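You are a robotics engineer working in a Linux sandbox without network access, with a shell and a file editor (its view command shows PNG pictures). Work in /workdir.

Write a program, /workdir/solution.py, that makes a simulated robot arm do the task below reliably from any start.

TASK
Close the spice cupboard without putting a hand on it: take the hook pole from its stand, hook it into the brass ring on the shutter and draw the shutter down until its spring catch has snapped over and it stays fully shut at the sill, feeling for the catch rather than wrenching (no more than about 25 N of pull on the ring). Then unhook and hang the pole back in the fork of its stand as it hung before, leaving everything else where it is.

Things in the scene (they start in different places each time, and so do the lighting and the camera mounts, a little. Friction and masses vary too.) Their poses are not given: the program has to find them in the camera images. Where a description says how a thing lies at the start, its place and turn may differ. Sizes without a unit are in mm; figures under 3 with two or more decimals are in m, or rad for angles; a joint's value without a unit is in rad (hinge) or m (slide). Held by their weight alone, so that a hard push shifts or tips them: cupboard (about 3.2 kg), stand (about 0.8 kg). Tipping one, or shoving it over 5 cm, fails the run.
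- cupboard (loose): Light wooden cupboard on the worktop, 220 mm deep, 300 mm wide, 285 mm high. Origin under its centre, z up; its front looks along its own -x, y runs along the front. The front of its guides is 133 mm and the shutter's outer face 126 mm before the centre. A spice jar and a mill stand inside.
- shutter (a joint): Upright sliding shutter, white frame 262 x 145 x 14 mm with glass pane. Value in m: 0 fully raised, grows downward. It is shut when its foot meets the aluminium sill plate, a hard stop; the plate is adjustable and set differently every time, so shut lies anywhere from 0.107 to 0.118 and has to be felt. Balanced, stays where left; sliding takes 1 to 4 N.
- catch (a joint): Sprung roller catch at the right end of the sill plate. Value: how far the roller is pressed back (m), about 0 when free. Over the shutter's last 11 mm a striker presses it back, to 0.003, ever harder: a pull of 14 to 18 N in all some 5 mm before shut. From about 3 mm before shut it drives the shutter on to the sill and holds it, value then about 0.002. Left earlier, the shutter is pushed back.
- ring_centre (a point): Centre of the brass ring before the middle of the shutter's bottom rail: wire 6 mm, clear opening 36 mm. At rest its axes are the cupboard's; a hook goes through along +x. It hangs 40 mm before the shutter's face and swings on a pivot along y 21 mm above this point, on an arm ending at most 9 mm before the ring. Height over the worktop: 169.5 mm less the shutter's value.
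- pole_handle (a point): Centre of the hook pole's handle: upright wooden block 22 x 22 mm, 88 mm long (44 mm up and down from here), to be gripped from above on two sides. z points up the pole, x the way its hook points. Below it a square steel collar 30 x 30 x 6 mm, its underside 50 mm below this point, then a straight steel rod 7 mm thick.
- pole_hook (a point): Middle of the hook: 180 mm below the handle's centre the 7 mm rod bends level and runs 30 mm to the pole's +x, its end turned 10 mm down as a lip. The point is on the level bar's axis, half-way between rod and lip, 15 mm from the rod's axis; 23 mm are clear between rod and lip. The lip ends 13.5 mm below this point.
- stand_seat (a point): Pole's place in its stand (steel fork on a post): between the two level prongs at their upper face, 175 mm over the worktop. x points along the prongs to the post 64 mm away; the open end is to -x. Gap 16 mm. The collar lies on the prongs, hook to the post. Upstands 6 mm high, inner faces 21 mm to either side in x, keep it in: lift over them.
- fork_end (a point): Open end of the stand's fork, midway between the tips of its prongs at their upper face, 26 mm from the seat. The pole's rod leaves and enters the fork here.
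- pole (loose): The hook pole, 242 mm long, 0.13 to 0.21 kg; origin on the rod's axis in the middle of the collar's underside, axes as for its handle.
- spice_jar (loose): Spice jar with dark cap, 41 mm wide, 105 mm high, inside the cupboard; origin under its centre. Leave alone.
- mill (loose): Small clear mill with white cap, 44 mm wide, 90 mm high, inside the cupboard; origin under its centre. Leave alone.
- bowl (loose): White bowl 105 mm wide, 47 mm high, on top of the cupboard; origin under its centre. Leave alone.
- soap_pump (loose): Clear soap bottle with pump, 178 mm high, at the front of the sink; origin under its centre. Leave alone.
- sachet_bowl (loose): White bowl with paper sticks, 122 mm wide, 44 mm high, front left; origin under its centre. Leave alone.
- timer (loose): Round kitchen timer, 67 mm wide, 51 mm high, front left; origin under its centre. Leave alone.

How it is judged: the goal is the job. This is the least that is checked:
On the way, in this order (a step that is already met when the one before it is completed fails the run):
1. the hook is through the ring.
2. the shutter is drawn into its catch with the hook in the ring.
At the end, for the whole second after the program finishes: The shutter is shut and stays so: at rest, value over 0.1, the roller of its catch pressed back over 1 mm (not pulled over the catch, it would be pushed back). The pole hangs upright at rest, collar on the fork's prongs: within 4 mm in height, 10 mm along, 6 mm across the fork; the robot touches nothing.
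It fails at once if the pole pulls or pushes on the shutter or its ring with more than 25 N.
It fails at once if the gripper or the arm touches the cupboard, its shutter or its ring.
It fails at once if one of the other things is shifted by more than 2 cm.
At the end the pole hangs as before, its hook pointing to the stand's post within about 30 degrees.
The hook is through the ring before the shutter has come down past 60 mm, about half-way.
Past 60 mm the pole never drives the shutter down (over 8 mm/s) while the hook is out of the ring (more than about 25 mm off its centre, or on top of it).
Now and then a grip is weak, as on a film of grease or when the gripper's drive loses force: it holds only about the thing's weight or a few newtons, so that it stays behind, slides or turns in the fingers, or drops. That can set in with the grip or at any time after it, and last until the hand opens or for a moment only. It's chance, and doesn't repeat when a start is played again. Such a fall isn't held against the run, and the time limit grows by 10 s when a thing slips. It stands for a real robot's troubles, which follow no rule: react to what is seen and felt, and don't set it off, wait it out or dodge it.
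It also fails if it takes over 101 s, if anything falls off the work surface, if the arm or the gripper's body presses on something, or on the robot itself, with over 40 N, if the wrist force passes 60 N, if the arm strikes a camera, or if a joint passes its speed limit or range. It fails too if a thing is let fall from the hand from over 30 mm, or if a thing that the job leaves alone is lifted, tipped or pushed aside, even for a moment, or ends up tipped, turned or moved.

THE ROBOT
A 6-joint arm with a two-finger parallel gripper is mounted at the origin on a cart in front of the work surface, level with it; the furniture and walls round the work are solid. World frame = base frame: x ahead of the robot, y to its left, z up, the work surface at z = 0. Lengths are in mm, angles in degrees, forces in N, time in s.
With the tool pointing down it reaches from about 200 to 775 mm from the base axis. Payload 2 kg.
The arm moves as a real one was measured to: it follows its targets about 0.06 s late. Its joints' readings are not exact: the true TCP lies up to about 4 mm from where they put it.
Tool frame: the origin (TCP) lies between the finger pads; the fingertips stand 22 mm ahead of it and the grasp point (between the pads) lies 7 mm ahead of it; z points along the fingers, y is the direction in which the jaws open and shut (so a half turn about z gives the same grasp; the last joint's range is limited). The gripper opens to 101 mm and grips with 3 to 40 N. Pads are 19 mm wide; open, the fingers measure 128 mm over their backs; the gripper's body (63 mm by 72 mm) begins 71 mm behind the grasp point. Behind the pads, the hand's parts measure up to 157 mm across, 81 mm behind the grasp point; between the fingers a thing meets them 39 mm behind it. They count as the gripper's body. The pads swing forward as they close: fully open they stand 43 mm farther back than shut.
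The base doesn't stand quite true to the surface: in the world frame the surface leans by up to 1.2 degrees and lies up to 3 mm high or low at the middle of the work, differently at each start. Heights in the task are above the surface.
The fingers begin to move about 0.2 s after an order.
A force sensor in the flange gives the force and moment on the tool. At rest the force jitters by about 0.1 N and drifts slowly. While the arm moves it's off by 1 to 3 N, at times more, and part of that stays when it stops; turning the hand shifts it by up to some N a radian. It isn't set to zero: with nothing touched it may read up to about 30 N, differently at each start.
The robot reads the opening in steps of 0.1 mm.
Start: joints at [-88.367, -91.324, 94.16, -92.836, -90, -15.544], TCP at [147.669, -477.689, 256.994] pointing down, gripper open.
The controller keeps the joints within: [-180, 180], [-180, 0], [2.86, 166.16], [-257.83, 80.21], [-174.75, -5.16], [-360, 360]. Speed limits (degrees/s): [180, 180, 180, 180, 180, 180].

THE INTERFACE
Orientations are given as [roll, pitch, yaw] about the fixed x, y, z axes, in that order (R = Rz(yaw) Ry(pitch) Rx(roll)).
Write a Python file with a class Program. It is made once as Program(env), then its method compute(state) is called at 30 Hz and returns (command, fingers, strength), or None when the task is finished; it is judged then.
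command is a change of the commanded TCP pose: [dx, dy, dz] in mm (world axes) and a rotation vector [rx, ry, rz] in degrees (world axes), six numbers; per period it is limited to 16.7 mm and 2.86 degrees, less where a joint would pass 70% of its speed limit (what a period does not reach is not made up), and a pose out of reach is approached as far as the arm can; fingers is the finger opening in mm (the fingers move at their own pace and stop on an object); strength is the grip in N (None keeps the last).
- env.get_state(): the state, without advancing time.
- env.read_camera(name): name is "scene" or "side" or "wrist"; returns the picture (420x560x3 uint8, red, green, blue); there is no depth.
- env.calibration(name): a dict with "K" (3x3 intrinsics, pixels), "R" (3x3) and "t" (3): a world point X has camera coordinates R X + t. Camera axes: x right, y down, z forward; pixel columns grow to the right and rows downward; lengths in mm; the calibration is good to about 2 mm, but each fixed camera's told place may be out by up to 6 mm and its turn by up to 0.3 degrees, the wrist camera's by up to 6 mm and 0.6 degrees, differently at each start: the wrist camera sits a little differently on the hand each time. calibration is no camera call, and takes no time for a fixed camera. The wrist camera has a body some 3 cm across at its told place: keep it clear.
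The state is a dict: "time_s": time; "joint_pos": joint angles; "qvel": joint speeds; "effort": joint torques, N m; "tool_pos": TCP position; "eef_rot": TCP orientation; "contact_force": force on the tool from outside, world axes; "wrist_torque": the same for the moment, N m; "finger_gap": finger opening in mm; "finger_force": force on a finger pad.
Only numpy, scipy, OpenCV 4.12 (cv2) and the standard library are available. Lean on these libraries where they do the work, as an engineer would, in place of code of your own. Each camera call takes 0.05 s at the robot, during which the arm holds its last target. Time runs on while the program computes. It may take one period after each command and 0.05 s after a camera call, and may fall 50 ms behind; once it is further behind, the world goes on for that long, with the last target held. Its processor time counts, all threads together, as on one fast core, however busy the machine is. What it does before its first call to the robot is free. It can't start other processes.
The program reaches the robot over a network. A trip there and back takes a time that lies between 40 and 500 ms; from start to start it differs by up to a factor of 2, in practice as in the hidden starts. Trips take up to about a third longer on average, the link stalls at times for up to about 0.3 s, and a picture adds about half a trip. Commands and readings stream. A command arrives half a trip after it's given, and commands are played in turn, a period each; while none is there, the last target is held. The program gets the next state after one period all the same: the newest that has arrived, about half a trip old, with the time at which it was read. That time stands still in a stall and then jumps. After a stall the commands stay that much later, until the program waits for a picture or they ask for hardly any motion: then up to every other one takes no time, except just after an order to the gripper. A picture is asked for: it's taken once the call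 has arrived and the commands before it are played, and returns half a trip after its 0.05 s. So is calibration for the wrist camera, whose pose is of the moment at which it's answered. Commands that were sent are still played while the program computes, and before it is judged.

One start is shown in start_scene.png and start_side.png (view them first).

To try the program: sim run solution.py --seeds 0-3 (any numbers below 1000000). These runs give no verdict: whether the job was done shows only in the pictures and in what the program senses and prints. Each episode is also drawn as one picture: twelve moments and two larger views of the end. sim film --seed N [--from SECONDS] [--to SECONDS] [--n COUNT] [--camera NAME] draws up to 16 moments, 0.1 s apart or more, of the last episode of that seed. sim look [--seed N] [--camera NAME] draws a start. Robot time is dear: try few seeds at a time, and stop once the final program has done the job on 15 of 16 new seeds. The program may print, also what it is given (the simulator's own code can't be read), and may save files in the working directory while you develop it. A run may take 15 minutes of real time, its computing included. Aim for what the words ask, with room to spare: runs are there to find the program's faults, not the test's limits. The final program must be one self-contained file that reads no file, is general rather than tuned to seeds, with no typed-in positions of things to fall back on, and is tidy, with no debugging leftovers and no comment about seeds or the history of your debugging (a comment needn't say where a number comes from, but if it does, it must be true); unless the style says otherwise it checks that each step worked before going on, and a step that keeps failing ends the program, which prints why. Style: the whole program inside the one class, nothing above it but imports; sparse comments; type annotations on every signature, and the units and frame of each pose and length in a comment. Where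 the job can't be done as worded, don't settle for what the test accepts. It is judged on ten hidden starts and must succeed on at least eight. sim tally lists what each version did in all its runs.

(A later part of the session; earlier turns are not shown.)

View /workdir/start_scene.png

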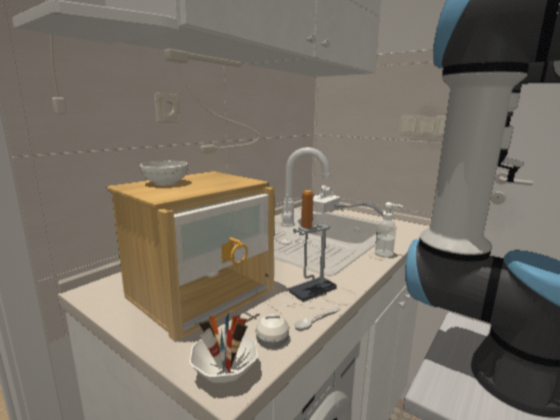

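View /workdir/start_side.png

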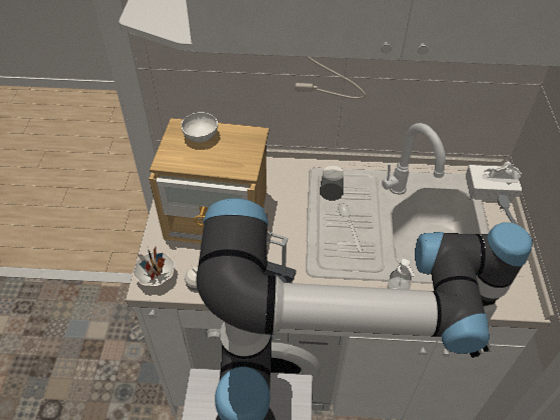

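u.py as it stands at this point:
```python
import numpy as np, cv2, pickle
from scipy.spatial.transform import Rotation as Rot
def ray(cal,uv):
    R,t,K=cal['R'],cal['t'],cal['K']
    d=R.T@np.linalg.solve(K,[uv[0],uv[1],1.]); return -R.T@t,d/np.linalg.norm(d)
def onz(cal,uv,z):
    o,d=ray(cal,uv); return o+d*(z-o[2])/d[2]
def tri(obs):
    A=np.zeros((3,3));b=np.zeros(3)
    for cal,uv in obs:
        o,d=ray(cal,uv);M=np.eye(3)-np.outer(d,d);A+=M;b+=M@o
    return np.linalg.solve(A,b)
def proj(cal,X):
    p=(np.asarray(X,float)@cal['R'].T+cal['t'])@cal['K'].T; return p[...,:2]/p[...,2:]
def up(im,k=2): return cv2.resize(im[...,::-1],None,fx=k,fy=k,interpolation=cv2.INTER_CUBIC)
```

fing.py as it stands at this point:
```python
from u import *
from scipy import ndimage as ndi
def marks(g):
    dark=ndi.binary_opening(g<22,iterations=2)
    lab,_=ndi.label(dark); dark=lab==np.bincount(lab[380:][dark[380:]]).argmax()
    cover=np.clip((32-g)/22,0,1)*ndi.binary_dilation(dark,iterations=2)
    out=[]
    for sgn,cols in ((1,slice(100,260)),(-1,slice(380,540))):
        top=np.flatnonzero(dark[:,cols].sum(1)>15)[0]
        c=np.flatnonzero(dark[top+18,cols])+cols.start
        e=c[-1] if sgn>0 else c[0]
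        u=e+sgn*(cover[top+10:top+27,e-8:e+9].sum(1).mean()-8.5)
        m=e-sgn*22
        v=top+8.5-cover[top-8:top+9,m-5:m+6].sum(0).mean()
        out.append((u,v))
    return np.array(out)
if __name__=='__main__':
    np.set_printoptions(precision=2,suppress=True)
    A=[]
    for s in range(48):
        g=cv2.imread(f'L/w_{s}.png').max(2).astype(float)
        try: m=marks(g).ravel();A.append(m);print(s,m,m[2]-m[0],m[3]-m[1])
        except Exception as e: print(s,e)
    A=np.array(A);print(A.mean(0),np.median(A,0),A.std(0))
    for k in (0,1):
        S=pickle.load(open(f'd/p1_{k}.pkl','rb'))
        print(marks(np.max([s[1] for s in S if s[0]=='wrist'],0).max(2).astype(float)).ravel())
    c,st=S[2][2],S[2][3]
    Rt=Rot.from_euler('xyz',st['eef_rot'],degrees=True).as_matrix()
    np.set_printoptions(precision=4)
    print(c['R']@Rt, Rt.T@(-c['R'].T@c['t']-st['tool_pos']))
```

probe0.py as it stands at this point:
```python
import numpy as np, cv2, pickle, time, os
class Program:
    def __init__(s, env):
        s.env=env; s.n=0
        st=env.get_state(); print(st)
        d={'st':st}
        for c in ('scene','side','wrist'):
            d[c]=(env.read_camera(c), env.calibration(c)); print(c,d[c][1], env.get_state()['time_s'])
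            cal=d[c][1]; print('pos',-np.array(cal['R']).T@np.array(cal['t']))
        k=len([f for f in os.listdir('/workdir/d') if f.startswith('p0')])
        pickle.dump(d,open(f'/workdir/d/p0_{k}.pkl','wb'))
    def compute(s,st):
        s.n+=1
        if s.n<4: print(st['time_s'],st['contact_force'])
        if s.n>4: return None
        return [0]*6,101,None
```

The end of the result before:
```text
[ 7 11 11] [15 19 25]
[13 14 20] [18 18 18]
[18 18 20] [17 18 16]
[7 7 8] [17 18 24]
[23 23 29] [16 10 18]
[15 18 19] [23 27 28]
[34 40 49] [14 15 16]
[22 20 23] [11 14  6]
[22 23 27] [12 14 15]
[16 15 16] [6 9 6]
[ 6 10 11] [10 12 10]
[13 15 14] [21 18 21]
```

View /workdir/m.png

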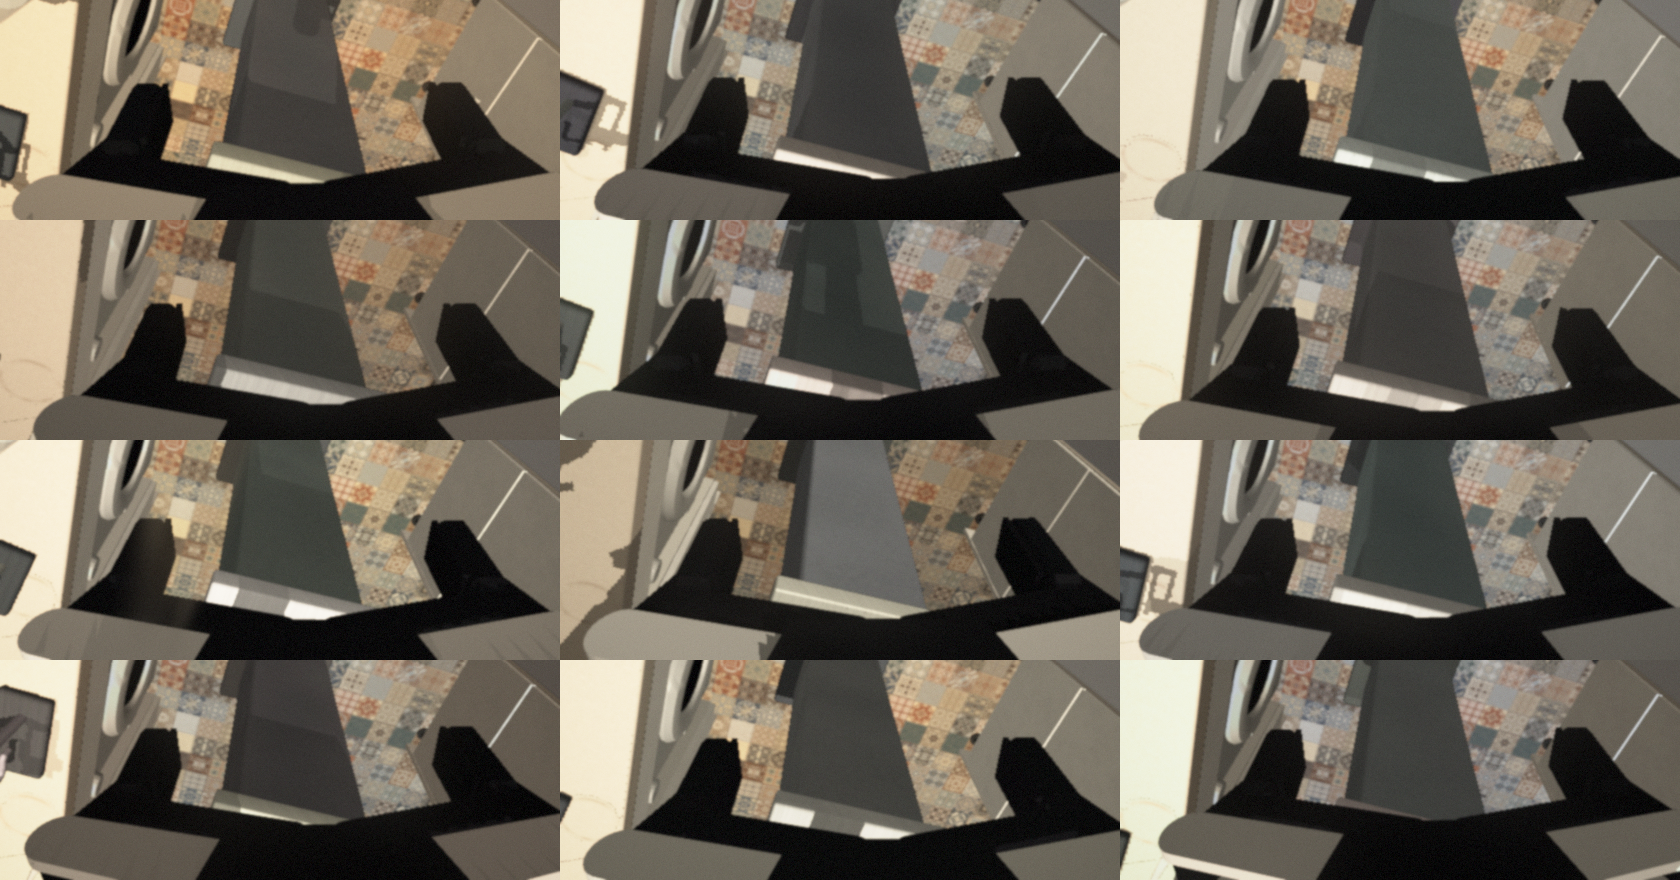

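```bash
cd /workdir; cat > fing.py <<'E'
from u import *
from scipy import ndimage as ndi
OUT=[np.array([(-58,54),(-36,5),(-30,0),(0,0),(4.3,36.6),(0,54)]),np.array([(0,56),(-7.7,37.6),(0,0),(31.6,0),(76,56)])]
def marks(g):
    g=cv2.GaussianBlur(np.log(g.astype(np.float32)+25),(0,0),1)
    gx,gy=cv2.Sobel(g,-1,1,0),cv2.Sobel(g,-1,0,1)
    mag=np.hypot(gx,gy)+0.5; gx/=mag; gy/=mag
    out=[]
    for poly,c in zip(OUT,((178,279),(441,279))):
        P=[];N=[]
        for a,b in zip(poly[:-1],poly[1:]):
            n=int(np.linalg.norm(b-a)/2);P.append(np.linspace(a,b,n));d=(b-a)/np.linalg.norm(b-a);N.append(np.tile([d[1],-d[0]],(n,1)))
        P=np.vstack(P);N=np.vstack(N);c=np.array(c,float)
        for r,st in((28,1.),(1.2,.2)):
            G=np.stack(np.meshgrid(*[np.arange(-r,r+.01,st)]*2),-1).reshape(-1,2)+c
            Q=(G[:,None]+P).astype(np.float32)
            s=(cv2.remap(gx,Q,None,1)*N[:,0]+cv2.remap(gy,Q,None,1)*N[:,1]).mean(1)
            c=G[s.argmax()]
        out.append((*c,s.max()))
    return np.array(out)
if __name__=='__main__':
    np.set_printoptions(precision=2,suppress=True)
    A=np.array([marks(cv2.imread(f'L/w_{s}.png').mean(2)).ravel() for s in range(48)])
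    print(A.mean(0),np.median(A,0),A.std(0),A.min(0),A.max(0),(A[:,3]-A[:,0]).std(),(A[:,4]-A[:,1]).std(),sep='\n')
    print(A[[0,2]])
    for k in (0,1):
        S=pickle.load(open(f'd/p1_{k}.pkl','rb'))
        print(marks(np.mean([s[1] for s in S if s[0]=='wrist'],0).mean(2)).ravel())
    c,st=S[2][2],S[2][3]
    Rt=Rot.from_euler('xyz',st['eef_rot'],degrees=True).as_matrix()
    Rc=c['R']@Rt;o=Rt.T@(-c['R'].T@c['t']-st['tool_pos'])
    m=A.mean(0);zc=403.537*100.7/(m[3]-m[0])
    for u,v in (m[:2],m[3:5]): print(o+Rc.T@np.linalg.solve(c['K'],[u,v,1])*zc)
E
python3 fing.py
```

```text
[176.4  277.74   0.8  439.3  278.27   0.8 ]
[176.7  278.5    0.81 440.1  279.     0.81]
[6.18 7.34 0.03 6.74 7.3  0.02]
[160.2  261.     0.66 424.6  263.     0.74]
[188.6  289.     0.83 453.6  291.     0.84]
4.92121082379349
1.5052627585316205
[[182.2  287.     0.82 445.   285.     0.82]
 [181.4  286.     0.82 440.   288.     0.79]]
[182.   287.     0.83 445.   285.     0.83]
[181.4  286.     0.83 440.   288.     0.8 ]
[  9.1  -51.54 -23.18]
[  8.96  49.16 -23.29]
```

```bash
cd /workdir; cat > dev1.py <<'E'
from u import *
from fing import marks
from scipy.optimize import least_squares
np.set_printoptions(precision=2,suppress=True)
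def brass(im):
    f=cv2.GaussianBlur(im.astype(np.float32),(0,0),0.8)
    return (f[...,1]-f[...,2])/(f[...,0]+15)
rows=[];br=[]
for k,caps in ((0,[(400,125),(424,246),(321,306),(194,246),None]),(1,[(452,88),(483,251),(354,339),(227,274),(67,347)])):
    S=[s for s in pickle.load(open(f'd/p1_{k}.pkl','rb')) if s[0]=='wrist']
    m=marks(np.mean([s[1] for s in S],0).mean(2))[:,:2]
    obs=[]
    for s,c in zip(S,caps):
        if c is None: continue
        b=(brass(s[1])>0.52)&(s[1][...,0]>120); n,lab,stt,cen=cv2.connectedComponentsWithStats(b.astype(np.uint8))
        l=lab[c[1],c[0]];obs.append((s,cen[l]));print(cen[l],stt[l])
    def cal(s,x):
        c=s[2];D=Rot.from_rotvec(np.radians(x[3:6])).as_matrix()
        return dict(K=c['K'],R=D@c['R'],t=D@c['t']+x[:3])
    def res(x):
        r=[x[:3]/3,x[3:6]/0.3]
        for s,uv in obs: r.append((proj(cal(s,x),x[6:])-uv)/0.5)
        st=S[0][3];Rt=Rot.from_euler('xyz',st['eef_rot'],degrees=True).as_matrix()
        F=np.array([[9,-50.35,-23.2],[9,50.35,-23.2]])@Rt.T+st['tool_pos']
        r.append((proj(cal(S[0],x),F)-m).ravel()/1)
        return np.concatenate(r)
    o=least_squares(res,[0]*6+[460,0,272]);print(o.x,o.fun)
    x=o.x;yaw=np.radians(-99 if k==0 else -85)
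    ex=np.array([np.cos(yaw),np.sin(yaw),0]);ey=np.cross([0,0,1],ex)
    g=np.mgrid[-50:50:.25,-50:100:.25]
    for i in (0,1,3):
      r=[]
      for z in (175,10):
        X=g[1][...,None]*ex-g[0][...,None]*ey+[x[6],x[7],x[8]-272+z]
        im=cv2.remap(S[i][1],proj(cal(S[i],x),X).astype(np.float32),None,cv2.INTER_CUBIC)[...,::-1]
        im=((im/255.)**.7*255).astype(np.uint8)
        im[::40,::4]=(0,0,255);im[::4,::40]=(0,0,255);im[200,::2]=(0,255,0);im[::2,200]=(0,255,0)
        r.append(im)
      if i!=1: rows.append(np.hstack(r))
    br+= [np.clip(brass(S[i][1])*255/.8,0,255).astype(np.uint8) for i in (0,3,4)]
cv2.imwrite('m.png',np.vstack(rows))
cv2.imwrite('m0.png',np.vstack([np.hstack(br[:3]),np.hstack(br[3:])]))
E
python3 dev1.py
```

View /workdir/m.png

View /workdir/m0.png

```text
[400.69 126.  ] [399 125   5   3  13]
[425.17 245.33] [424 244   3   3   6]
[279.48 209.46] [     0      0    560    420 235115]
[193.71 246.54] [185 241  16  13 112]
[-13.27   0.1   -4.27  -0.61   4.84  -3.51 505.65 -65.73 154.27] [ -4.42   0.03  -1.42  -2.04  16.13 -11.7   30.01   1.31 -71.4  -41.78
  14.1   91.47  17.5  -46.07   0.49   1.4   12.46  -9.28]
[279.3  209.65] [     0      0    560    420 234920]
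[484.29 248.82] [474 240  19  20 239]
[355.94 339.35] [345 331  20  17 214]
[227.72 273.65] [220 268  15  13 120]
[ 66.52 348.27] [ 56 341  21  16 245]
[ 23.29  23.17  95.6   -4.01  -5.98   1.34 408.59  16.54 372.16] [   7.76    7.72   31.87  -13.35  -19.93    4.47   77.45  -62.5  -128.18
   21.96   82.39    0.91   18.69   -2.12  -24.31   11.68   44.6    21.3
  -52.7    19.66]
```

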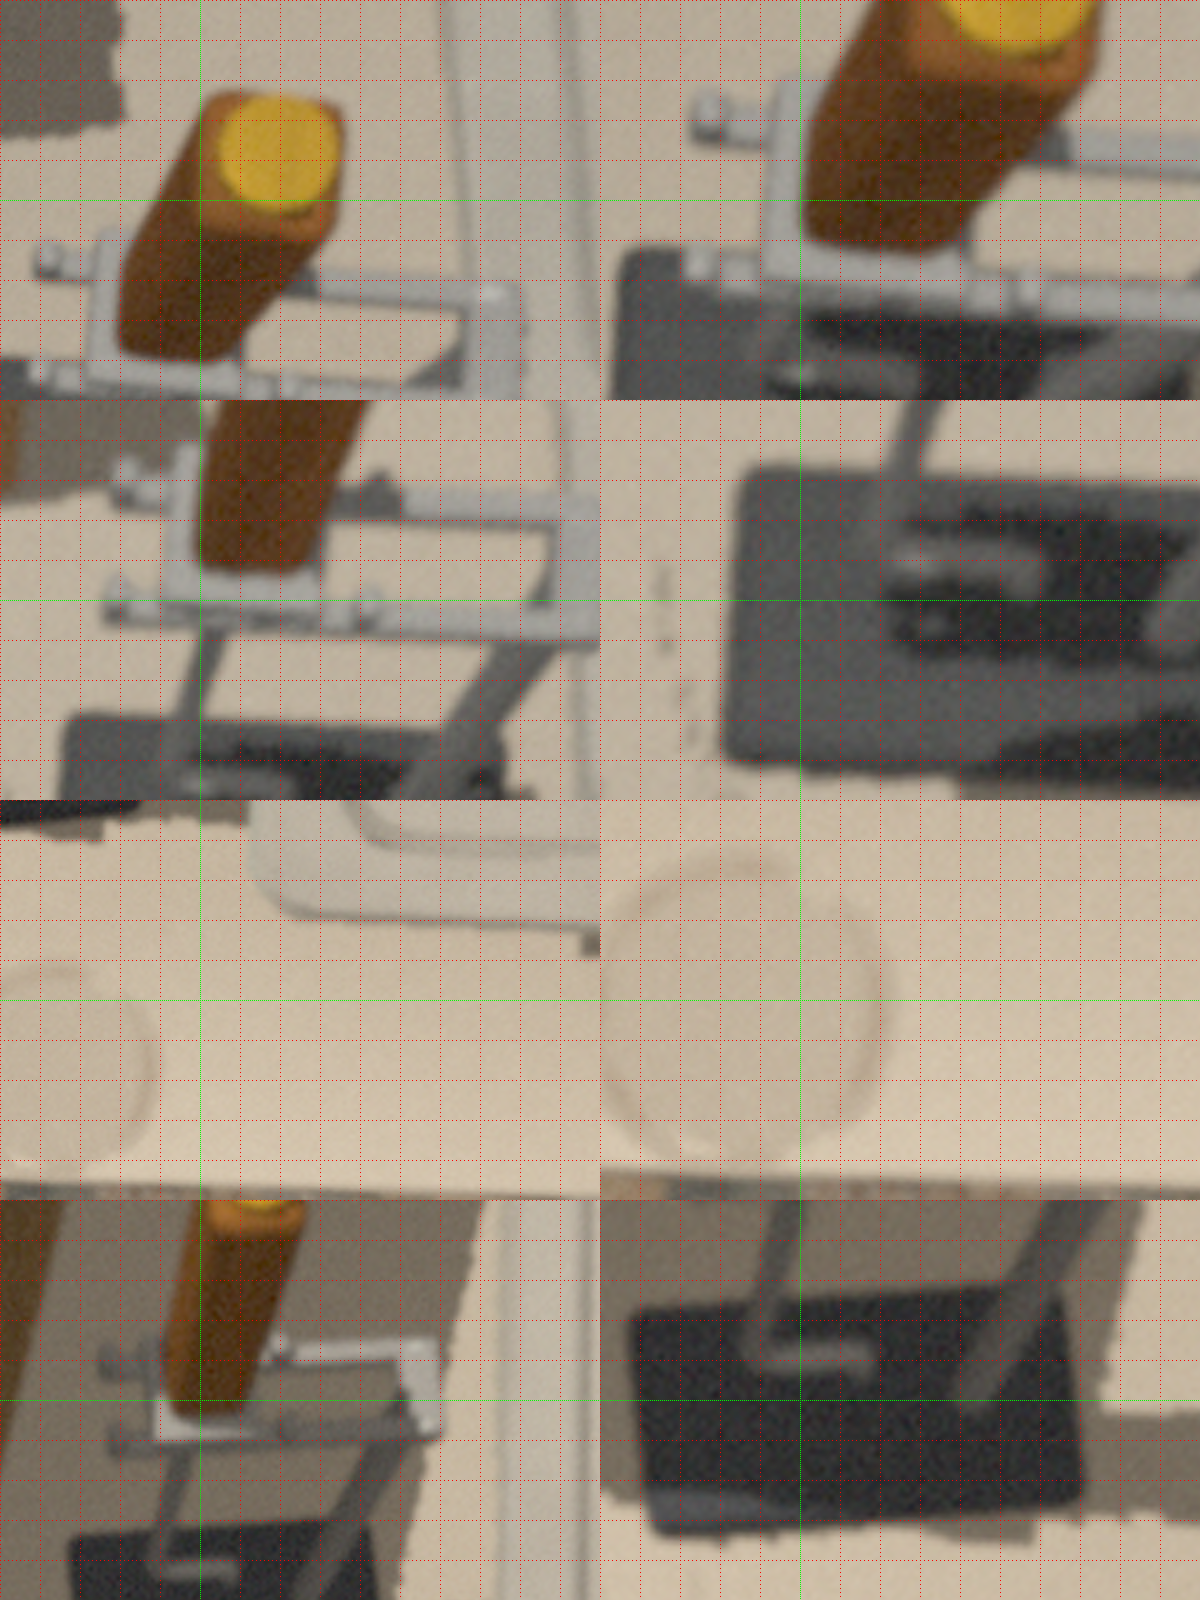

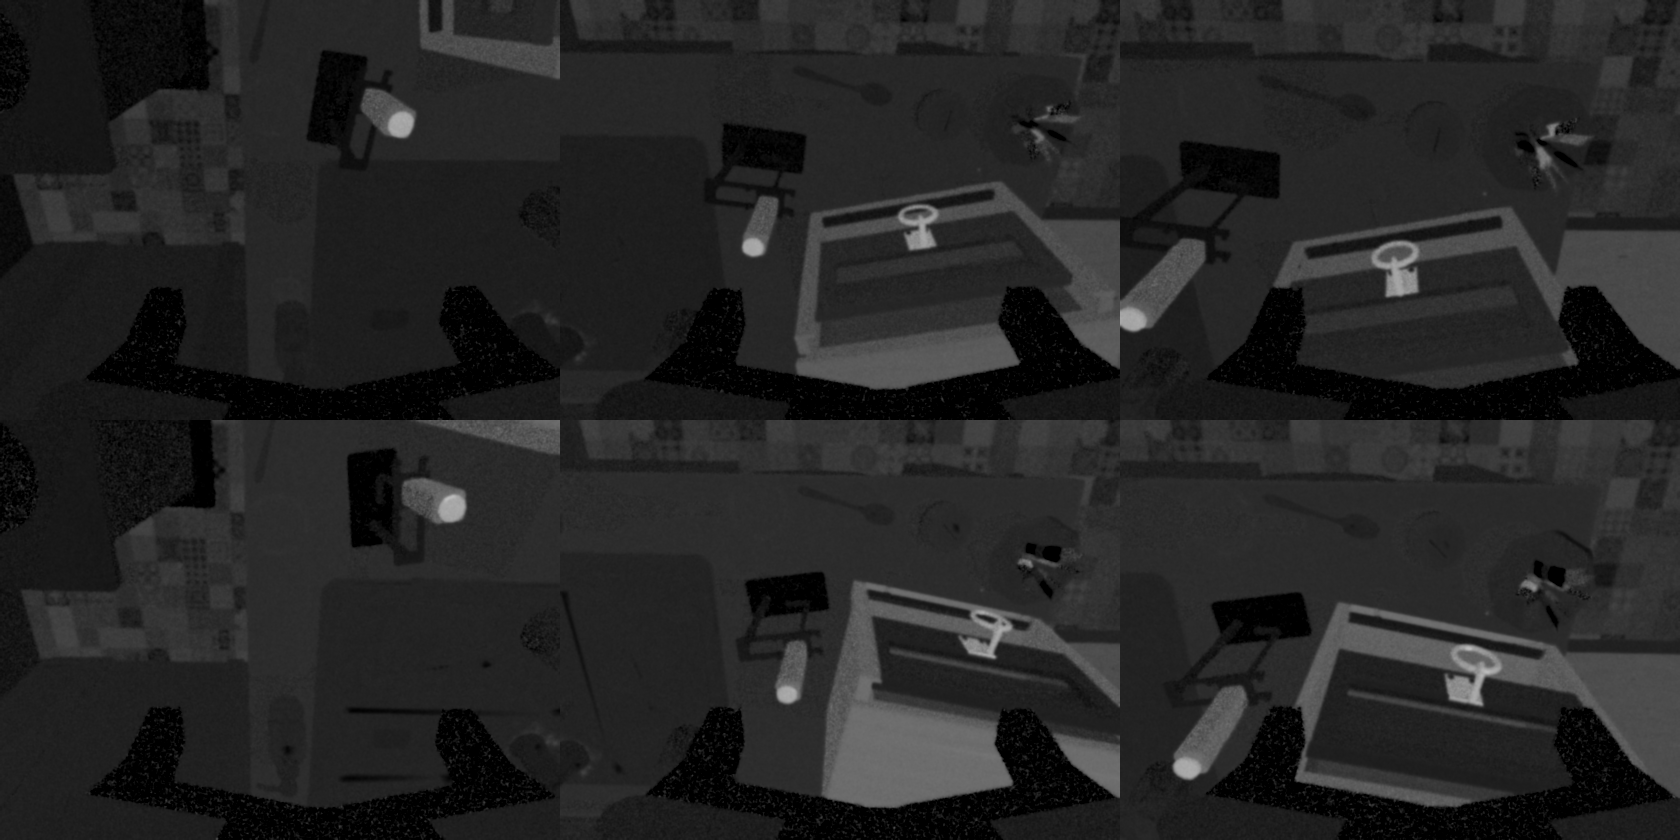

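```bash
cd /workdir; sed -i 's/>0.52/>0.43/; s/-99 if k==0 else -85/-101 if k==0 else -85/' dev1.py; python3 dev1.py
```

View /workdir/m.png

```text
[400.88 123.96] [390 112  23  25 465]
[423.54 246.48] [411 235  27  24 483]
[322.2  308.46] [310 299  25  20 393]
[192.77 246.98] [183 239  20  17 264]
[  1.24   2.65  -0.2   -0.15  -0.17  -0.27 471.48 -23.6  277.33] [ 0.41  0.88 -0.07 -0.5  -0.56 -0.91 -0.    0.05  0.24  0.4   0.1  -0.49
  0.   -0.03 -0.29 -0.37 -0.18  0.29]
[451.95  87.34] [440  74  25  27 540]
[482.84 250.75] [470 239  27  24 484]
[354.73 340.12] [343 331  24  19 373]
[227.05 274.05] [218 267  19  16 246]
[ 66.82 347.84] [ 54 339  27  19 391]
[ -0.29   3.56   2.49  -0.08   0.22   0.38 502.77   2.22 272.66] [-0.1   1.19  0.83 -0.28  0.74  1.27 -0.41 -0.3   0.36  0.4  -0.28 -0.58
 -0.16  0.28  0.07  0.21  0.06 -0.06  0.34 -0.08]
```

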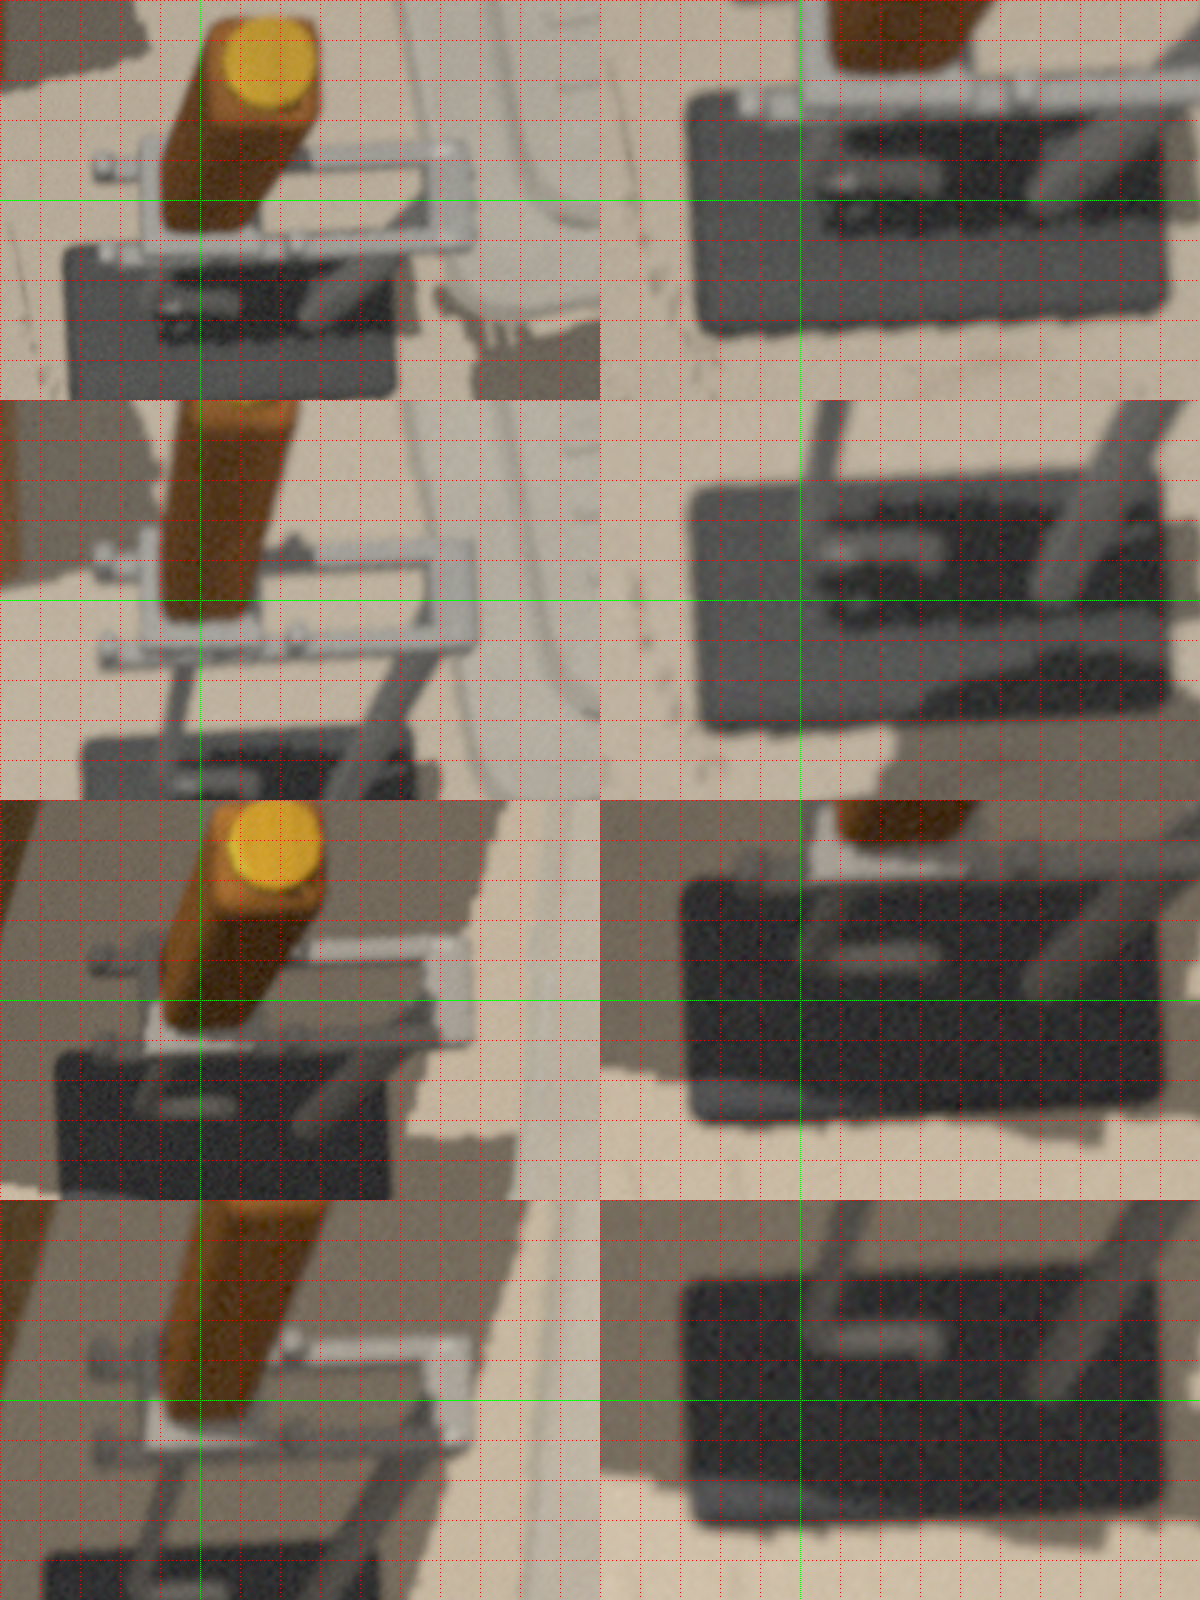

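```bash
cd /workdir; cat > solution.py <<'E'
from collections import deque
from collections.abc import Callable, Generator, Sequence
from typing import Any

import cv2
import numpy as np
from numpy.typing import ArrayLike
from scipy.optimize import differential_evolution, least_squares
from scipy.spatial.transform import Rotation


class Program:
    """Shuts the cupboard's shutter with the hook pole and hangs the pole back.

    Lengths are in mm, angles in degrees, forces in N, time in s. A pose is a 4x4 matrix and is in
    the world frame unless its comment names another. The ring's frame has the cupboard's axes.
    """

    Steps = Generator[np.ndarray, None, Any]  # yields one motion command per period
    RATE = 30.0

    # mm, pole frame: heights of the cap's top and of the hook's level bar
    CAP_Z, BAR_Z = 98.5, -130.0
    SEAT_HEIGHT, RING_HEIGHT = 175.0, 169.5  # mm over the worktop; ring with the shutter raised
    # mm, tool frame: inner corners of the open fingertips on the camera's side
    FINGERTIPS = np.array([[9.0, -50.35, -23.2], [9.0, 50.35, -23.2]])
    # px from those corners: the fingers' outlines in the wrist picture
    FINGER_OUTLINES = (((-58, 54), (-36, 5), (-30, 0), (0, 0), (4.3, 36.6), (0, 54)),
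                       ((0, 56), (-7.7, 37.6), (0, 0), (31.6, 0), (76, 56)))
    # mm, world: TCP places from which the wrist camera overlooks the worktop
    SURVEY = ((440.0, -20.0, 430.0), (440.0, 90.0, 430.0))
    GRIP_DEPTH = 25.0  # mm, tool frame: the cap lies this far behind the TCP

    class Failure(Exception):
        """A step cannot be completed."""

    class View:
        """A picture reduced to what the fits use, with the pose it was taken from."""

        def __init__(self, picture: np.ndarray, lens: np.ndarray, mount: np.ndarray,
                     carrier: np.ndarray) -> None:
            # lens: px; mount: mm, carrier to camera frame; carrier: mm, world pose
            self.lens, self.mount, self.carrier = lens, mount, carrier
            red, green, blue = cv2.split(cv2.GaussianBlur(picture.astype(np.float32), (0, 0), 0.8))
            self.red = red
            self.grey = np.log((red + green + blue) / 3 + 25)
            # Blind to shadows: brass > handle > cupboard > worktop > steel
            self.yellow = (green - blue) / (red + 15)
            self.slope = self.gradient(self.yellow)

        @staticmethod
        def gradient(image: np.ndarray) -> np.ndarray:
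            smooth = cv2.GaussianBlur(image, (0, 0), 1.0)
            return cv2.merge([cv2.Sobel(smooth, -1, 1, 0), cv2.Sobel(smooth, -1, 0, 1)]) / 8

        @property
        def matrix(self) -> np.ndarray:
            return self.lens @ (self.mount @ np.linalg.inv(self.carrier))[:3]

        def project(self, points: np.ndarray) -> np.ndarray:
            """World points (mm) to pixels."""
            matrix = self.matrix
            rays = points @ matrix[:, :3].T + matrix[:, 3]
            return rays[..., :2] / rays[..., 2:]

        @staticmethod
        def sample(image: np.ndarray, pixels: np.ndarray) -> np.ndarray:
            return cv2.remap(image, pixels.astype(np.float32), None, cv2.INTER_LINEAR)

    def __init__(self, env: Any) -> None:
        cv2.setNumThreads(1)
        self.env = env
        self.state = env.get_state()
        self.target = self.tool_pose()  # mm, world: the commanded TCP pose
        self.fingers, self.strength = 101.0, 40.0
        self.forces: deque[np.ndarray] = deque(maxlen=8)  # N, world axes
        self.lens, self.told_mount = self.calibration("wrist")
        self.told_mount = self.told_mount @ self.target  # mm, tool to camera frame
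        self.mount = self.told_mount.copy()  # the same, refined from the pictures
        self.views: list[Program.View] = []
        self.steps = self.job()

    def compute(self, state: dict[str, Any]) -> tuple[np.ndarray, float, float] | None:
        self.state = state
        self.forces.append(np.array(state["contact_force"]))
        try:
            return next(self.steps), self.fingers, self.strength
        except StopIteration:
            return None
        except self.Failure as failure:
            print(f"Stopped: {failure}")
            return None

    # Geometry

    @staticmethod
    def pose(place: ArrayLike = (0, 0, 0), roll: ArrayLike = 0, pitch: ArrayLike = 0,
             yaw: ArrayLike = 0) -> np.ndarray:
        """One pose, or a stack of them, from mm and degrees."""
        angles = np.stack(np.broadcast_arrays(roll, pitch, yaw), -1)
        matrix = np.zeros((*np.broadcast_shapes(np.shape(place), angles.shape)[:-1], 4, 4))
        matrix[..., :3, :3] = Rotation.from_euler("xyz", angles, degrees=True).as_matrix()
        matrix[..., :3, 3], matrix[..., 3, 3] = place, 1
        return matrix

    @staticmethod
    def heading(pose: np.ndarray) -> float:
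        return float(np.degrees(np.arctan2(pose[1, 0], pose[0, 0])))

    @staticmethod
    def difference(start: np.ndarray, end: np.ndarray) -> np.ndarray:
        """Shift (mm) and rotation vector (degrees) between two poses, in their parent's axes."""
        turn = Rotation.from_matrix(end[:3, :3] @ start[:3, :3].T).as_rotvec(degrees=True)
        return np.r_[end[:3, 3] - start[:3, 3], turn]

    def tool_pose(self) -> np.ndarray:
        return self.pose(self.state["tool_pos"], *self.state["eef_rot"])

    # Motion

    def command(self, change: np.ndarray) -> np.ndarray:
        turn = Rotation.from_rotvec(change[3:], degrees=True).as_matrix()
        self.target[:3, :3] = turn @ self.target[:3, :3]
        self.target[:3, 3] += change[:3]
        return change

    def wait(self, seconds: float) -> Steps:
        for _ in range(round(seconds * self.RATE)):
            yield np.zeros(6)

    def settle(self) -> Steps:
        for _ in range(round(1.5 * self.RATE)):
            yield np.zeros(6)
            if np.abs(self.difference(self.tool_pose(), self.target)).max() < 0.15:
                return

    def move(self, goal: np.ndarray, speed: float = 250.0, spin: float = 70.0) -> Steps:
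        """Straight move of the TCP; speed (mm/s) and spin (degrees/s) are peak values."""
        change = self.difference(self.target, goal)
        length, angle = np.linalg.norm(change[:3]), np.linalg.norm(change[3:])
        seconds = max(1.5 * length / speed, 1.5 * angle / spin, np.sqrt(length / 150), 0.2)
        phase = np.linspace(0, 1, int(seconds * self.RATE) + 2)
        for share in np.diff(phase**2 * (3 - 2 * phase)):
            yield self.command(share * change)

    def carry(self, goal: np.ndarray, speed: float = 200.0) -> Steps:
        """Moves the held pole to a world pose."""
        yield from self.move(goal @ np.linalg.inv(self.held), speed)

    def tare(self) -> Steps:
        yield from self.settle()
        yield from self.wait(0.3)
        return np.mean(self.forces, 0)

    # Vision

    def calibration(self, camera: str) -> tuple[np.ndarray, np.ndarray]:
        told = self.env.calibration(camera)
        world_to_camera = np.eye(4)
        world_to_camera[:3, :3], world_to_camera[:3, 3] = told["R"], told["t"]
        return np.array(told["K"]), world_to_camera

    def look(self) -> Steps:
        yield from self.settle()
        picture = self.env.read_camera("wrist")
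        self.state = self.env.get_state()
        return self.View(picture, self.lens, self.mount, self.tool_pose())

    @staticmethod
    def edges(corners: ArrayLike, sign: float, radius: float = 0.0, pitch: float = 5.0
              ) -> np.ndarray:
        """Rows of point, tangent, radius, sign along a path (mm, the object's frame).

        With a radius the path is the axis of a round bar, else an outline running anticlockwise
        as seen from the camera. The sign is positive if the inside is the yellower.
        """
        rows = []
        corners = np.array(corners, float)
        for start, end in zip(corners[:-1], corners[1:]):
            count = max(1, round(np.linalg.norm(end - start) / pitch))
            for share in (np.arange(count) + 0.5) / count:
                for side in (1, -1) if radius else (1,):
                    rows.append([*(start + share * (end - start)), *(side * (end - start)),
                                 radius, sign])
        return np.array(rows)

    def agreement(self, view: View, model: np.ndarray, poses: np.ndarray) -> np.ndarray:
        """How well a model's edges lie on the picture's, -1 to 1, for each of many poses."""
        matrices = (view.matrix @ poses).astype(np.float32)
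        model = model.astype(np.float32)
        rays = matrices[..., :3] @ model[:, :3].T + matrices[..., 3:]
        ahead = matrices[..., :3] @ model[:, 3:6].T
        depth = np.maximum(rays[:, 2], 1)
        u, v = rays[:, 0] / depth, rays[:, 1] / depth
        out_u, out_v = v * ahead[:, 2] - ahead[:, 1], ahead[:, 0] - u * ahead[:, 2]
        norm = np.sqrt(out_u**2 + out_v**2) + 1e-6
        out_u, out_v = out_u / norm, out_v / norm
        offset = model[:, 6] * float(view.lens[0, 0]) / depth
        slope = cv2.remap(view.slope, u + offset * out_u, v + offset * out_v, cv2.INTER_LINEAR)
        inward = -model[:, 7] * (slope[..., 0] * out_u + slope[..., 1] * out_v)
        return (inward / (np.sqrt(slope[..., 0]**2 + slope[..., 1]**2) + 0.015)).mean(1)

    def fit(self, views: Sequence[View], model: np.ndarray, guess: np.ndarray,
            span: Sequence[float], effort: int = 60) -> tuple[np.ndarray, float]:
        """Best pose and its agreement within +-span (mm and degrees, guess's frame)."""
        free = np.flatnonzero(span)

        def poses(values: np.ndarray) -> np.ndarray:
            full = np.zeros((6, values.shape[1]))
            full[free] = values
            return guess @ self.pose(full[:3].T, *full[3:])

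        def cost(values: np.ndarray) -> np.ndarray:
            tried = poses(values)
            return -np.mean([self.agreement(view, model, tried) for view in views], 0)

        bounds = np.outer(np.array(span)[free], [-1, 1])
        first = np.random.default_rng(0).uniform(*bounds.T, (12 * effort, len(free)))
        best = differential_evolution(
            cost, bounds, init=first[np.argsort(cost(first.T))[:effort]], maxiter=35, tol=0.003,
            mutation=(0.3, 0.8), recombination=0.9, polish=False, vectorized=True,
            updating="deferred", rng=0)
        return poses(best.x[:, None])[0], -float(best.fun)

    def find_fingertips(self) -> np.ndarray:
        """Pixels of FINGERTIPS, from the mean of the pictures taken with the hand open."""
        slope = self.View.gradient(np.mean([view.grey for view in self.views], 0))
        slope /= np.linalg.norm(slope, axis=2, keepdims=True) + 0.06
        told = self.FINGERTIPS @ self.told_mount[:3, :3].T + self.told_mount[:3, 3]
        tips = (told / told[:, 2:] @ self.lens.T)[:, :2]
        for tip, outline in zip(tips, self.FINGER_OUTLINES):
            model = self.edges(np.pad(outline, ((0, 0), (0, 1))), 1, pitch=2)
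            outward = model[:, [4, 3]] * [1, -1] / np.linalg.norm(model[:, 3:5], axis=1)[:, None]
            for reach, step in ((28, 1), (1, 0.2)):
                shifts = np.mgrid[-reach:reach:step, -reach:reach:step].reshape(2, -1).T
                seen = self.View.sample(slope, tip + shifts[:, None] + model[:, :2])
                tip += shifts[(seen * outward).sum((1, 2)).argmax()]
        return tips

    def cap_pixel(self, view: View, cap: np.ndarray) -> np.ndarray | None:
        """Centre of the handle's brass cap, if it shows whole near a world point (mm)."""
        u, v = view.project(cap)
        depth = (view.matrix @ np.r_[cap, 1])[2]
        radius = 9 * self.lens[0, 0] / depth
        rows, columns = np.ogrid[:view.yellow.shape[0], :view.yellow.shape[1]]
        near = np.hypot(columns - u, rows - v) < 2 * radius
        if near.sum() < 11 * radius**2:
            return None
        bright = near & (view.yellow > 0.83 * np.percentile(view.yellow[near], 90))
        bright &= view.red > 0.6 * np.median(view.red[bright])
        bright = cv2.morphologyEx(bright.astype(np.uint8), cv2.MORPH_OPEN, np.ones((5, 5)))
        count, _, stats, centres = cv2.connectedComponentsWithStats(bright)
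        if count < 2:
            return None
        blob = 1 + stats[1:, cv2.CC_STAT_AREA].argmax()
        return centres[blob] if 0.7 < stats[blob, cv2.CC_STAT_AREA] / (np.pi * radius**2) < 1.4 else None

    def adjust(self, cap: np.ndarray | None) -> np.ndarray | None:
        """Refines the camera's mount from the fingertips and, with it, the cap (mm, world)."""
        tips = self.find_fingertips()
        sightings = [] if cap is None else [(view, self.cap_pixel(view, cap)) for view in self.views]
        sightings = [(view, pixel) for view, pixel in sightings if pixel is not None]
        if cap is not None and len(sightings) < 2:
            raise self.Failure("the pole's cap is not seen from two places")
        first = self.views[0]
        fingertips = self.FINGERTIPS @ first.carrier[:3, :3].T + first.carrier[:3, 3]

        def residuals(values: np.ndarray) -> np.ndarray:
            self.mount[:] = self.pose(values[:3], *values[3:6]) @ self.told_mount
            return np.concatenate([values[:3] / 3.5, values[3:6] / 0.35,
                                   (first.project(fingertips) - tips).ravel(),
                                   *((view.project(values[6:]) - pixel) / 0.6
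                                     for view, pixel in sightings)])

        start = np.zeros(6) if cap is None else np.r_[np.zeros(6), cap]
        best = least_squares(residuals, start, loss="soft_l1", f_scale=1.5).x
        print('adjust', len(sightings), best.round(2), np.abs(residuals(best)[6:]).max().round(2))
        return None if cap is None else best[6:]

    def brassiest(self, heights: ArrayLike, blur: float, avoid: np.ndarray | None = None
                  ) -> np.ndarray:
        """World point (mm) over the worktop that looks most like brass in all survey pictures."""
        middle = np.mean(self.SURVEY, 0)
        x, y = np.mgrid[-90:220:2, -220:300:2] + middle[:2, None, None]
        maps = [cv2.GaussianBlur(view.yellow.clip(0) ** 4, (0, 0), blur) for view in self.views]
        best, place = -1.0, middle
        for height in heights:
            grid = np.dstack([x, y, np.full(x.shape, height)])
            score = np.min([view.sample(image, view.project(grid))
                            for view, image in zip(self.views, maps)], 0)
            if avoid is not None:
                score[np.hypot(x - avoid[0], y - avoid[1]) < 75] = 0
            if score.max() > best:
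                best, place = score.max(), grid.reshape(-1, 3)[score.argmax()]
        return place

    def ring_model(self) -> np.ndarray:
        angles = np.linspace(0, 2 * np.pi, 25)
        circle = 21 * np.c_[0 * angles, np.cos(angles), np.sin(angles)]  # mm, ring frame
        return np.vstack([self.edges(circle, 1, 3), self.edges([(6, 0, 21), (30, 0, 21)], 1, 4)])

    def stand_model(self) -> np.ndarray:
        # mm, seat frame: the foot plate, the fork's outer and inner outlines, the post
        return np.vstack([
            self.edges([(-27, -29.5, -166), (91, -29.5, -166), (91, 29.5, -166), (-27, 29.5, -166),
                        (-27, -29.5, -166)], -1, pitch=8),
            self.edges([(-26, -14, -2), (69, -14, -2), (69, 14, -2), (-26, 14, -2)], -1),
            self.edges([(24, 8, -2), (57, 8, -2), (57, -8, -2), (24, -8, -2)], -1),
            self.edges([(64, 0, -120), (64, 0, -20)], -1, 5.5, pitch=15)])

    def hand_over(self, point: ArrayLike, yaw: float) -> np.ndarray:
        """Tool pose, pointing down at a world point (mm), with the camera looking along yaw."""
        return self.pose(point, 180, 0, yaw + 180)

    def survey(self) -> Steps:
        for place in self.SURVEY:
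            yield from self.move(self.hand_over(place, 0), 320)
            self.views.append((yield from self.look()))
        self.adjust(None)
        cap = self.adjust(self.brassiest([self.SEAT_HEIGHT + self.CAP_Z], 5))
        seat = cap - [0, 0, self.CAP_Z]
        rough = self.brassiest(self.RING_HEIGHT + np.arange(-45, 30, 8), 9, cap)
        ring, match = self.fit(self.views, self.ring_model(), self.pose(rough - [15, 0, 10]),
                               (30, 20, 35, 0, 0, 35), 200)
        print('ring', rough, ring[:3, 3].round(1), self.heading(ring), match)
        stand, match = self.fit(self.views, self.stand_model(), self.pose(seat), (4, 4, 0, 0, 0, 180))
        print('stand', stand[:3, 3].round(1), self.heading(stand), match)
        facing = self.heading(ring)
        for offset in ((-80, 35, 170), (-80, -50, 170)):  # mm, ring frame
            place = (ring @ self.pose(offset))[:3, 3]
            place[2] = max(place[2], cap[2] + 50)
            yield from self.move(self.hand_over(place, facing))
            self.views.append((yield from self.look()))
        for turn, rise in ((45, 75), (0, 50)):
            yield from self.move(self.hand_over(cap + [0, 0, rise], self.heading(stand) + turn))
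            self.views.append((yield from self.look()))
        cap = self.adjust(cap)
        self.cap = cap
        self.seat, match = self.fit(self.views, self.stand_model(),
                                    self.pose(cap - [0, 0, self.CAP_Z], yaw=self.heading(stand)),
                                    (7, 7, 0, 0, 0, 8), 30)
        print('stand', self.seat[:3, 3].round(1), self.heading(self.seat), match)
        ring, match = self.fit(self.views[:4], self.ring_model(), ring, (8, 8, 10, 0, 0, 12), 40)
        print('ring', ring[:3, 3].round(1), self.heading(ring), match)
        foot = self.pose((*ring[:2, 3], self.seat[2, 3] - self.SEAT_HEIGHT), yaw=self.heading(ring))
        foot, match = self.fit(self.views[:4], self.edges([(33, 130, 0), (33, -130, 0)], 1), foot,
                               (9, 0, 0, 0, 0, 10), 30)
        print('foot', foot[:3, 3].round(1), self.heading(foot), match)
        self.ring = self.pose(ring[:3, 3], yaw=self.heading(foot))

    def job(self) -> Steps:
        yield from self.survey()
        yaw = self.heading(self.seat)
        self.fingers = 50
        yield from self.wait(0.3)
        grasp = self.hand_over(self.cap - [0, 0, self.GRIP_DEPTH], yaw)
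        yield from self.move(grasp, 100)
        yield from self.look()
        self.fingers = 0
        yield from self.wait(1.2)
        yield from self.look()
        self.env.read_camera('scene')
        print(self.state)
        hung = self.pose(self.cap - [0, 0, self.CAP_Z], yaw=yaw)
        self.held = np.linalg.inv(grasp) @ hung
        yield from self.carry(self.seat @ self.pose((0, 0, 12)), 40)
        yield from self.look()
        yield from self.carry(self.seat @ self.pose((-40, 0, 12)), 60)
        facing = self.heading(self.ring)
        out = (self.seat @ self.pose((-40, 0, 12)))[:3, 3]
        yield from self.carry(self.pose(out, yaw=facing))
        yield from self.look()
        high = out + [0, 0, 150]
        yield from self.carry(self.pose(high, yaw=facing))
        yield from self.look()
        self.env.read_camera('scene')
        local = (np.linalg.inv(self.ring) @ np.r_[high, 1])[:3]
        yield from self.carry(self.ring @ self.pose((min(local[0], -60), local[1], local[2])))
        yield from self.carry(self.ring @ self.pose((-60, 0, local[2])))
        yield from self.carry(self.ring @ self.pose((-60, 0, 5 - self.BAR_Z)))
        yield from self.look()
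        self.env.read_camera('scene')
        self.env.read_camera('side')
        yield from self.carry(self.ring @ self.pose((-19, 0, 5 - self.BAR_Z)), 40)
        yield from self.look()
        self.env.read_camera('scene')
        zero = yield from self.tare()
        drop = self.ring[2, 3] - (self.seat[2, 3] - self.SEAT_HEIGHT) - (self.RING_HEIGHT - 88)
        yield from self.carry(self.ring @ self.pose((-19, 0, -14.5 - drop - self.BAR_Z)), 50)
        yield from self.look()
        peak = 0
        for _ in range(400):
            force = (self.state['contact_force'] - zero)[2]
            peak = max(peak, force)
            if force > 22 or (peak > 10 and force < 3):
                break
            lead = self.state['tool_pos'][2] - self.target[2, 3]
            yield self.command(np.array([0, 0, -0.12 if lead < 1.2 else 0, 0, 0, 0]))
        print(peak, force)
        yield from self.look()
        self.env.read_camera('scene')
        for _ in range(150):
            force = (self.state['contact_force'] - zero)[2]
            if force > 5:
                break
            lead = self.state['tool_pos'][2] - self.target[2, 3]
            yield self.command(np.array([0, 0, -0.04 if lead < 0.4 else 0, 0, 0, 0]))
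        yield from self.wait(0.5)
        pole = self.target @ self.held
        yield from self.carry(pole @ self.pose((0, 0, 19.5)), 50)
        yield from self.look()
        yield from self.carry(pole @ self.pose((-41, 0, 19.5)), 50)
        yield from self.look()
        self.env.read_camera('scene')
        yield from self.carry(self.ring @ self.pose((-60, 0, local[2])))
        yield from self.carry(self.ring @ self.pose((min(local[0], -60), local[1], local[2])))
        yield from self.carry(self.pose(high, yaw=facing))
        yield from self.carry(self.pose(out, yaw=facing))
        yield from self.carry(self.seat @ self.pose((-40, 0, 12)))
        yield from self.look()
        yield from self.carry(self.seat @ self.pose((0, 0, 12)), 50)
        yield from self.carry(self.seat @ self.pose((0, 0, 1)), 20)
        yield from self.look()
        self.fingers = 50
        yield from self.wait(0.8)
        yield from self.move(self.hand_over(self.cap + [0, 0, 50], yaw))
        yield from self.look()
E
cat > wrap.txt <<'E'


import pickle as _pk, os as _os, time as _tm
_Base = Program
class _Env:
    def __init__(s, env): s.e=env; s.shots=[]; s.cal={}
    def get_state(s): return s.e.get_state()
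    def calibration(s,c): s.cal[c]=s.e.calibration(c); return s.cal[c]
    def read_camera(s,c):
        im=s.e.read_camera(c)
        if c!='wrist': s.cal[c]=s.e.calibration(c)
        s.shots.append((c,im,s.e.get_state())); return im
class Program(_Base):
    def __init__(s, env):
        np.set_printoptions(precision=2,suppress=True,linewidth=170)
        s.log=[]; super().__init__(_Env(env))
    def compute(s, st):
        try: r=super().compute(st)
        except Exception:
            import traceback; print(traceback.format_exc()); r=None
        s.log.append((st,s.target.copy(),s.fingers))
        if r is None:
            k=len([f for f in _os.listdir('/workdir/d') if f.startswith('r_')])
            n=f'/workdir/d/r_{k:03d}_{_os.getpid()}_{int(_tm.time()*1000)%1000}.pkl'
            _pk.dump(dict(log=s.log,shots=s.env.shots,cal=s.env.cal,attr={a:v for a,v in vars(s).items() if isinstance(v,(np.ndarray,float))}),open(n,'wb')); print(n)
        return r
E
cat > off0.py <<'E'
from u import *
import time
from solution import Program
np.set_printoptions(precision=2,suppress=True,linewidth=170)
for k in (0,1):
    S=[s for s in pickle.load(open(f'd/p1_{k}.pkl','rb')) if s[0]=='wrist']
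    class E:
        def get_state(s): return S[0][3]
        def calibration(s,c): return S[0][2]
    p=Program(E())
    V=[p.View(s[1],p.lens,p.mount,p.pose(s[3]['tool_pos'],*s[3]['eef_rot'])) for s in S]
    t=time.process_time()
    p.views=V[3:5] if k else V[2:4]
    p.adjust(None);cap=p.adjust(p.brassiest([273.5],5));print(time.process_time()-t)
    p.views=V[3:5]
    rough=p.brassiest(169.5+np.arange(-45,30,8),9,cap);print(rough,time.process_time()-t)
    ring,m=p.fit(p.views,p.ring_model(),p.pose(rough-[15,0,10]),(30,20,35,0,0,35),200);print(ring[:3,3],p.heading(ring),m,time.process_time()-t)
    st,m=p.fit(p.views,p.stand_model(),p.pose(cap-[0,0,98.5]),(4,4,0,0,0,180));print(st[:3,3],p.heading(st),m,time.process_time()-t)
    p.views=V;cap=p.adjust(cap)
    st,m=p.fit(p.views,p.stand_model(),p.pose(cap-[0,0,98.5],yaw=p.heading(st)),(7,7,0,0,0,8),30);print(st[:3,3],p.heading(st),m,time.process_time()-t)
    ring,m=p.fit(V[3:5],p.ring_model(),ring,(8,8,10,0,0,12),40);print(ring[:3,3],p.heading(ring),m,time.process_time()-t)
    f,m=p.fit(V[3:5],p.edges([(33,130,0),(33,-130,0)],1),p.pose((*ring[:2,3],cap[2]-273.5),yaw=p.heading(ring)),(9,0,0,0,0,10),30);print(f[:3,3],p.heading(f),m,time.process_time()-t)
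E
python3 off0.py
```

```text
adjust 0 [ 0.9   2.99 -0.24 -0.07 -0.03 -0.33] 0.58
adjust 2 [  0.89   3.01  -0.24  -0.06  -0.02  -0.32 471.24 -24.06 277.45] 0.6
0.06439239500000005
[528.  145.  156.5] 0.0944389160000001
[511.93 144.   132.79] 10.053339729769558 0.7117763757705688 0.13700421200000013
[470.97 -24.37 178.95] -97.9402144452752 0.4159467816352844 0.15233941800000017
adjust 4 [  1.25   2.8   -0.31  -0.14  -0.17  -0.32 471.34 -23.65 276.81] 0.49
[470.76 -23.89 178.31] -97.94082077035348 0.4202147424221039 0.20243861800000018
[510.78 144.54 133.95] 10.248541057548124 0.7112060785293579 0.2087368300000001
[513.34 145.     3.31] 10.519736344226143 0.6687102913856506 0.21361369200000002
adjust 0 [ 0.17  3.63  2.39 -0.07  0.04  0.25] 0.47
adjust 2 [  0.16   3.59   2.4   -0.08   0.04   0.26 502.07   2.81 272.57] 0.44
0.06971834700000001
[482.  219.  180.5] 0.09867999799999994
[481.87 221.23 154.14] -9.437233075922522 0.6506784558296204 0.14301810500000012
[502.66   4.57 174.07] -82.08500875218664 0.43045973777770996 0.15658562999999992
adjust 5 [ -0.22   3.71   2.57  -0.04   0.21   0.38 502.63   2.17 272.77] 0.68
[503.23   2.93 174.27] -82.31877215124888 0.40913906693458557 0.21657037299999993
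[482.71 220.92 152.39] -8.930268692439915 0.6503421664237976 0.2250653760000001
[483.69 220.76  -0.73] -11.880029154786959 0.7623729705810547 0.22996103800000012
```

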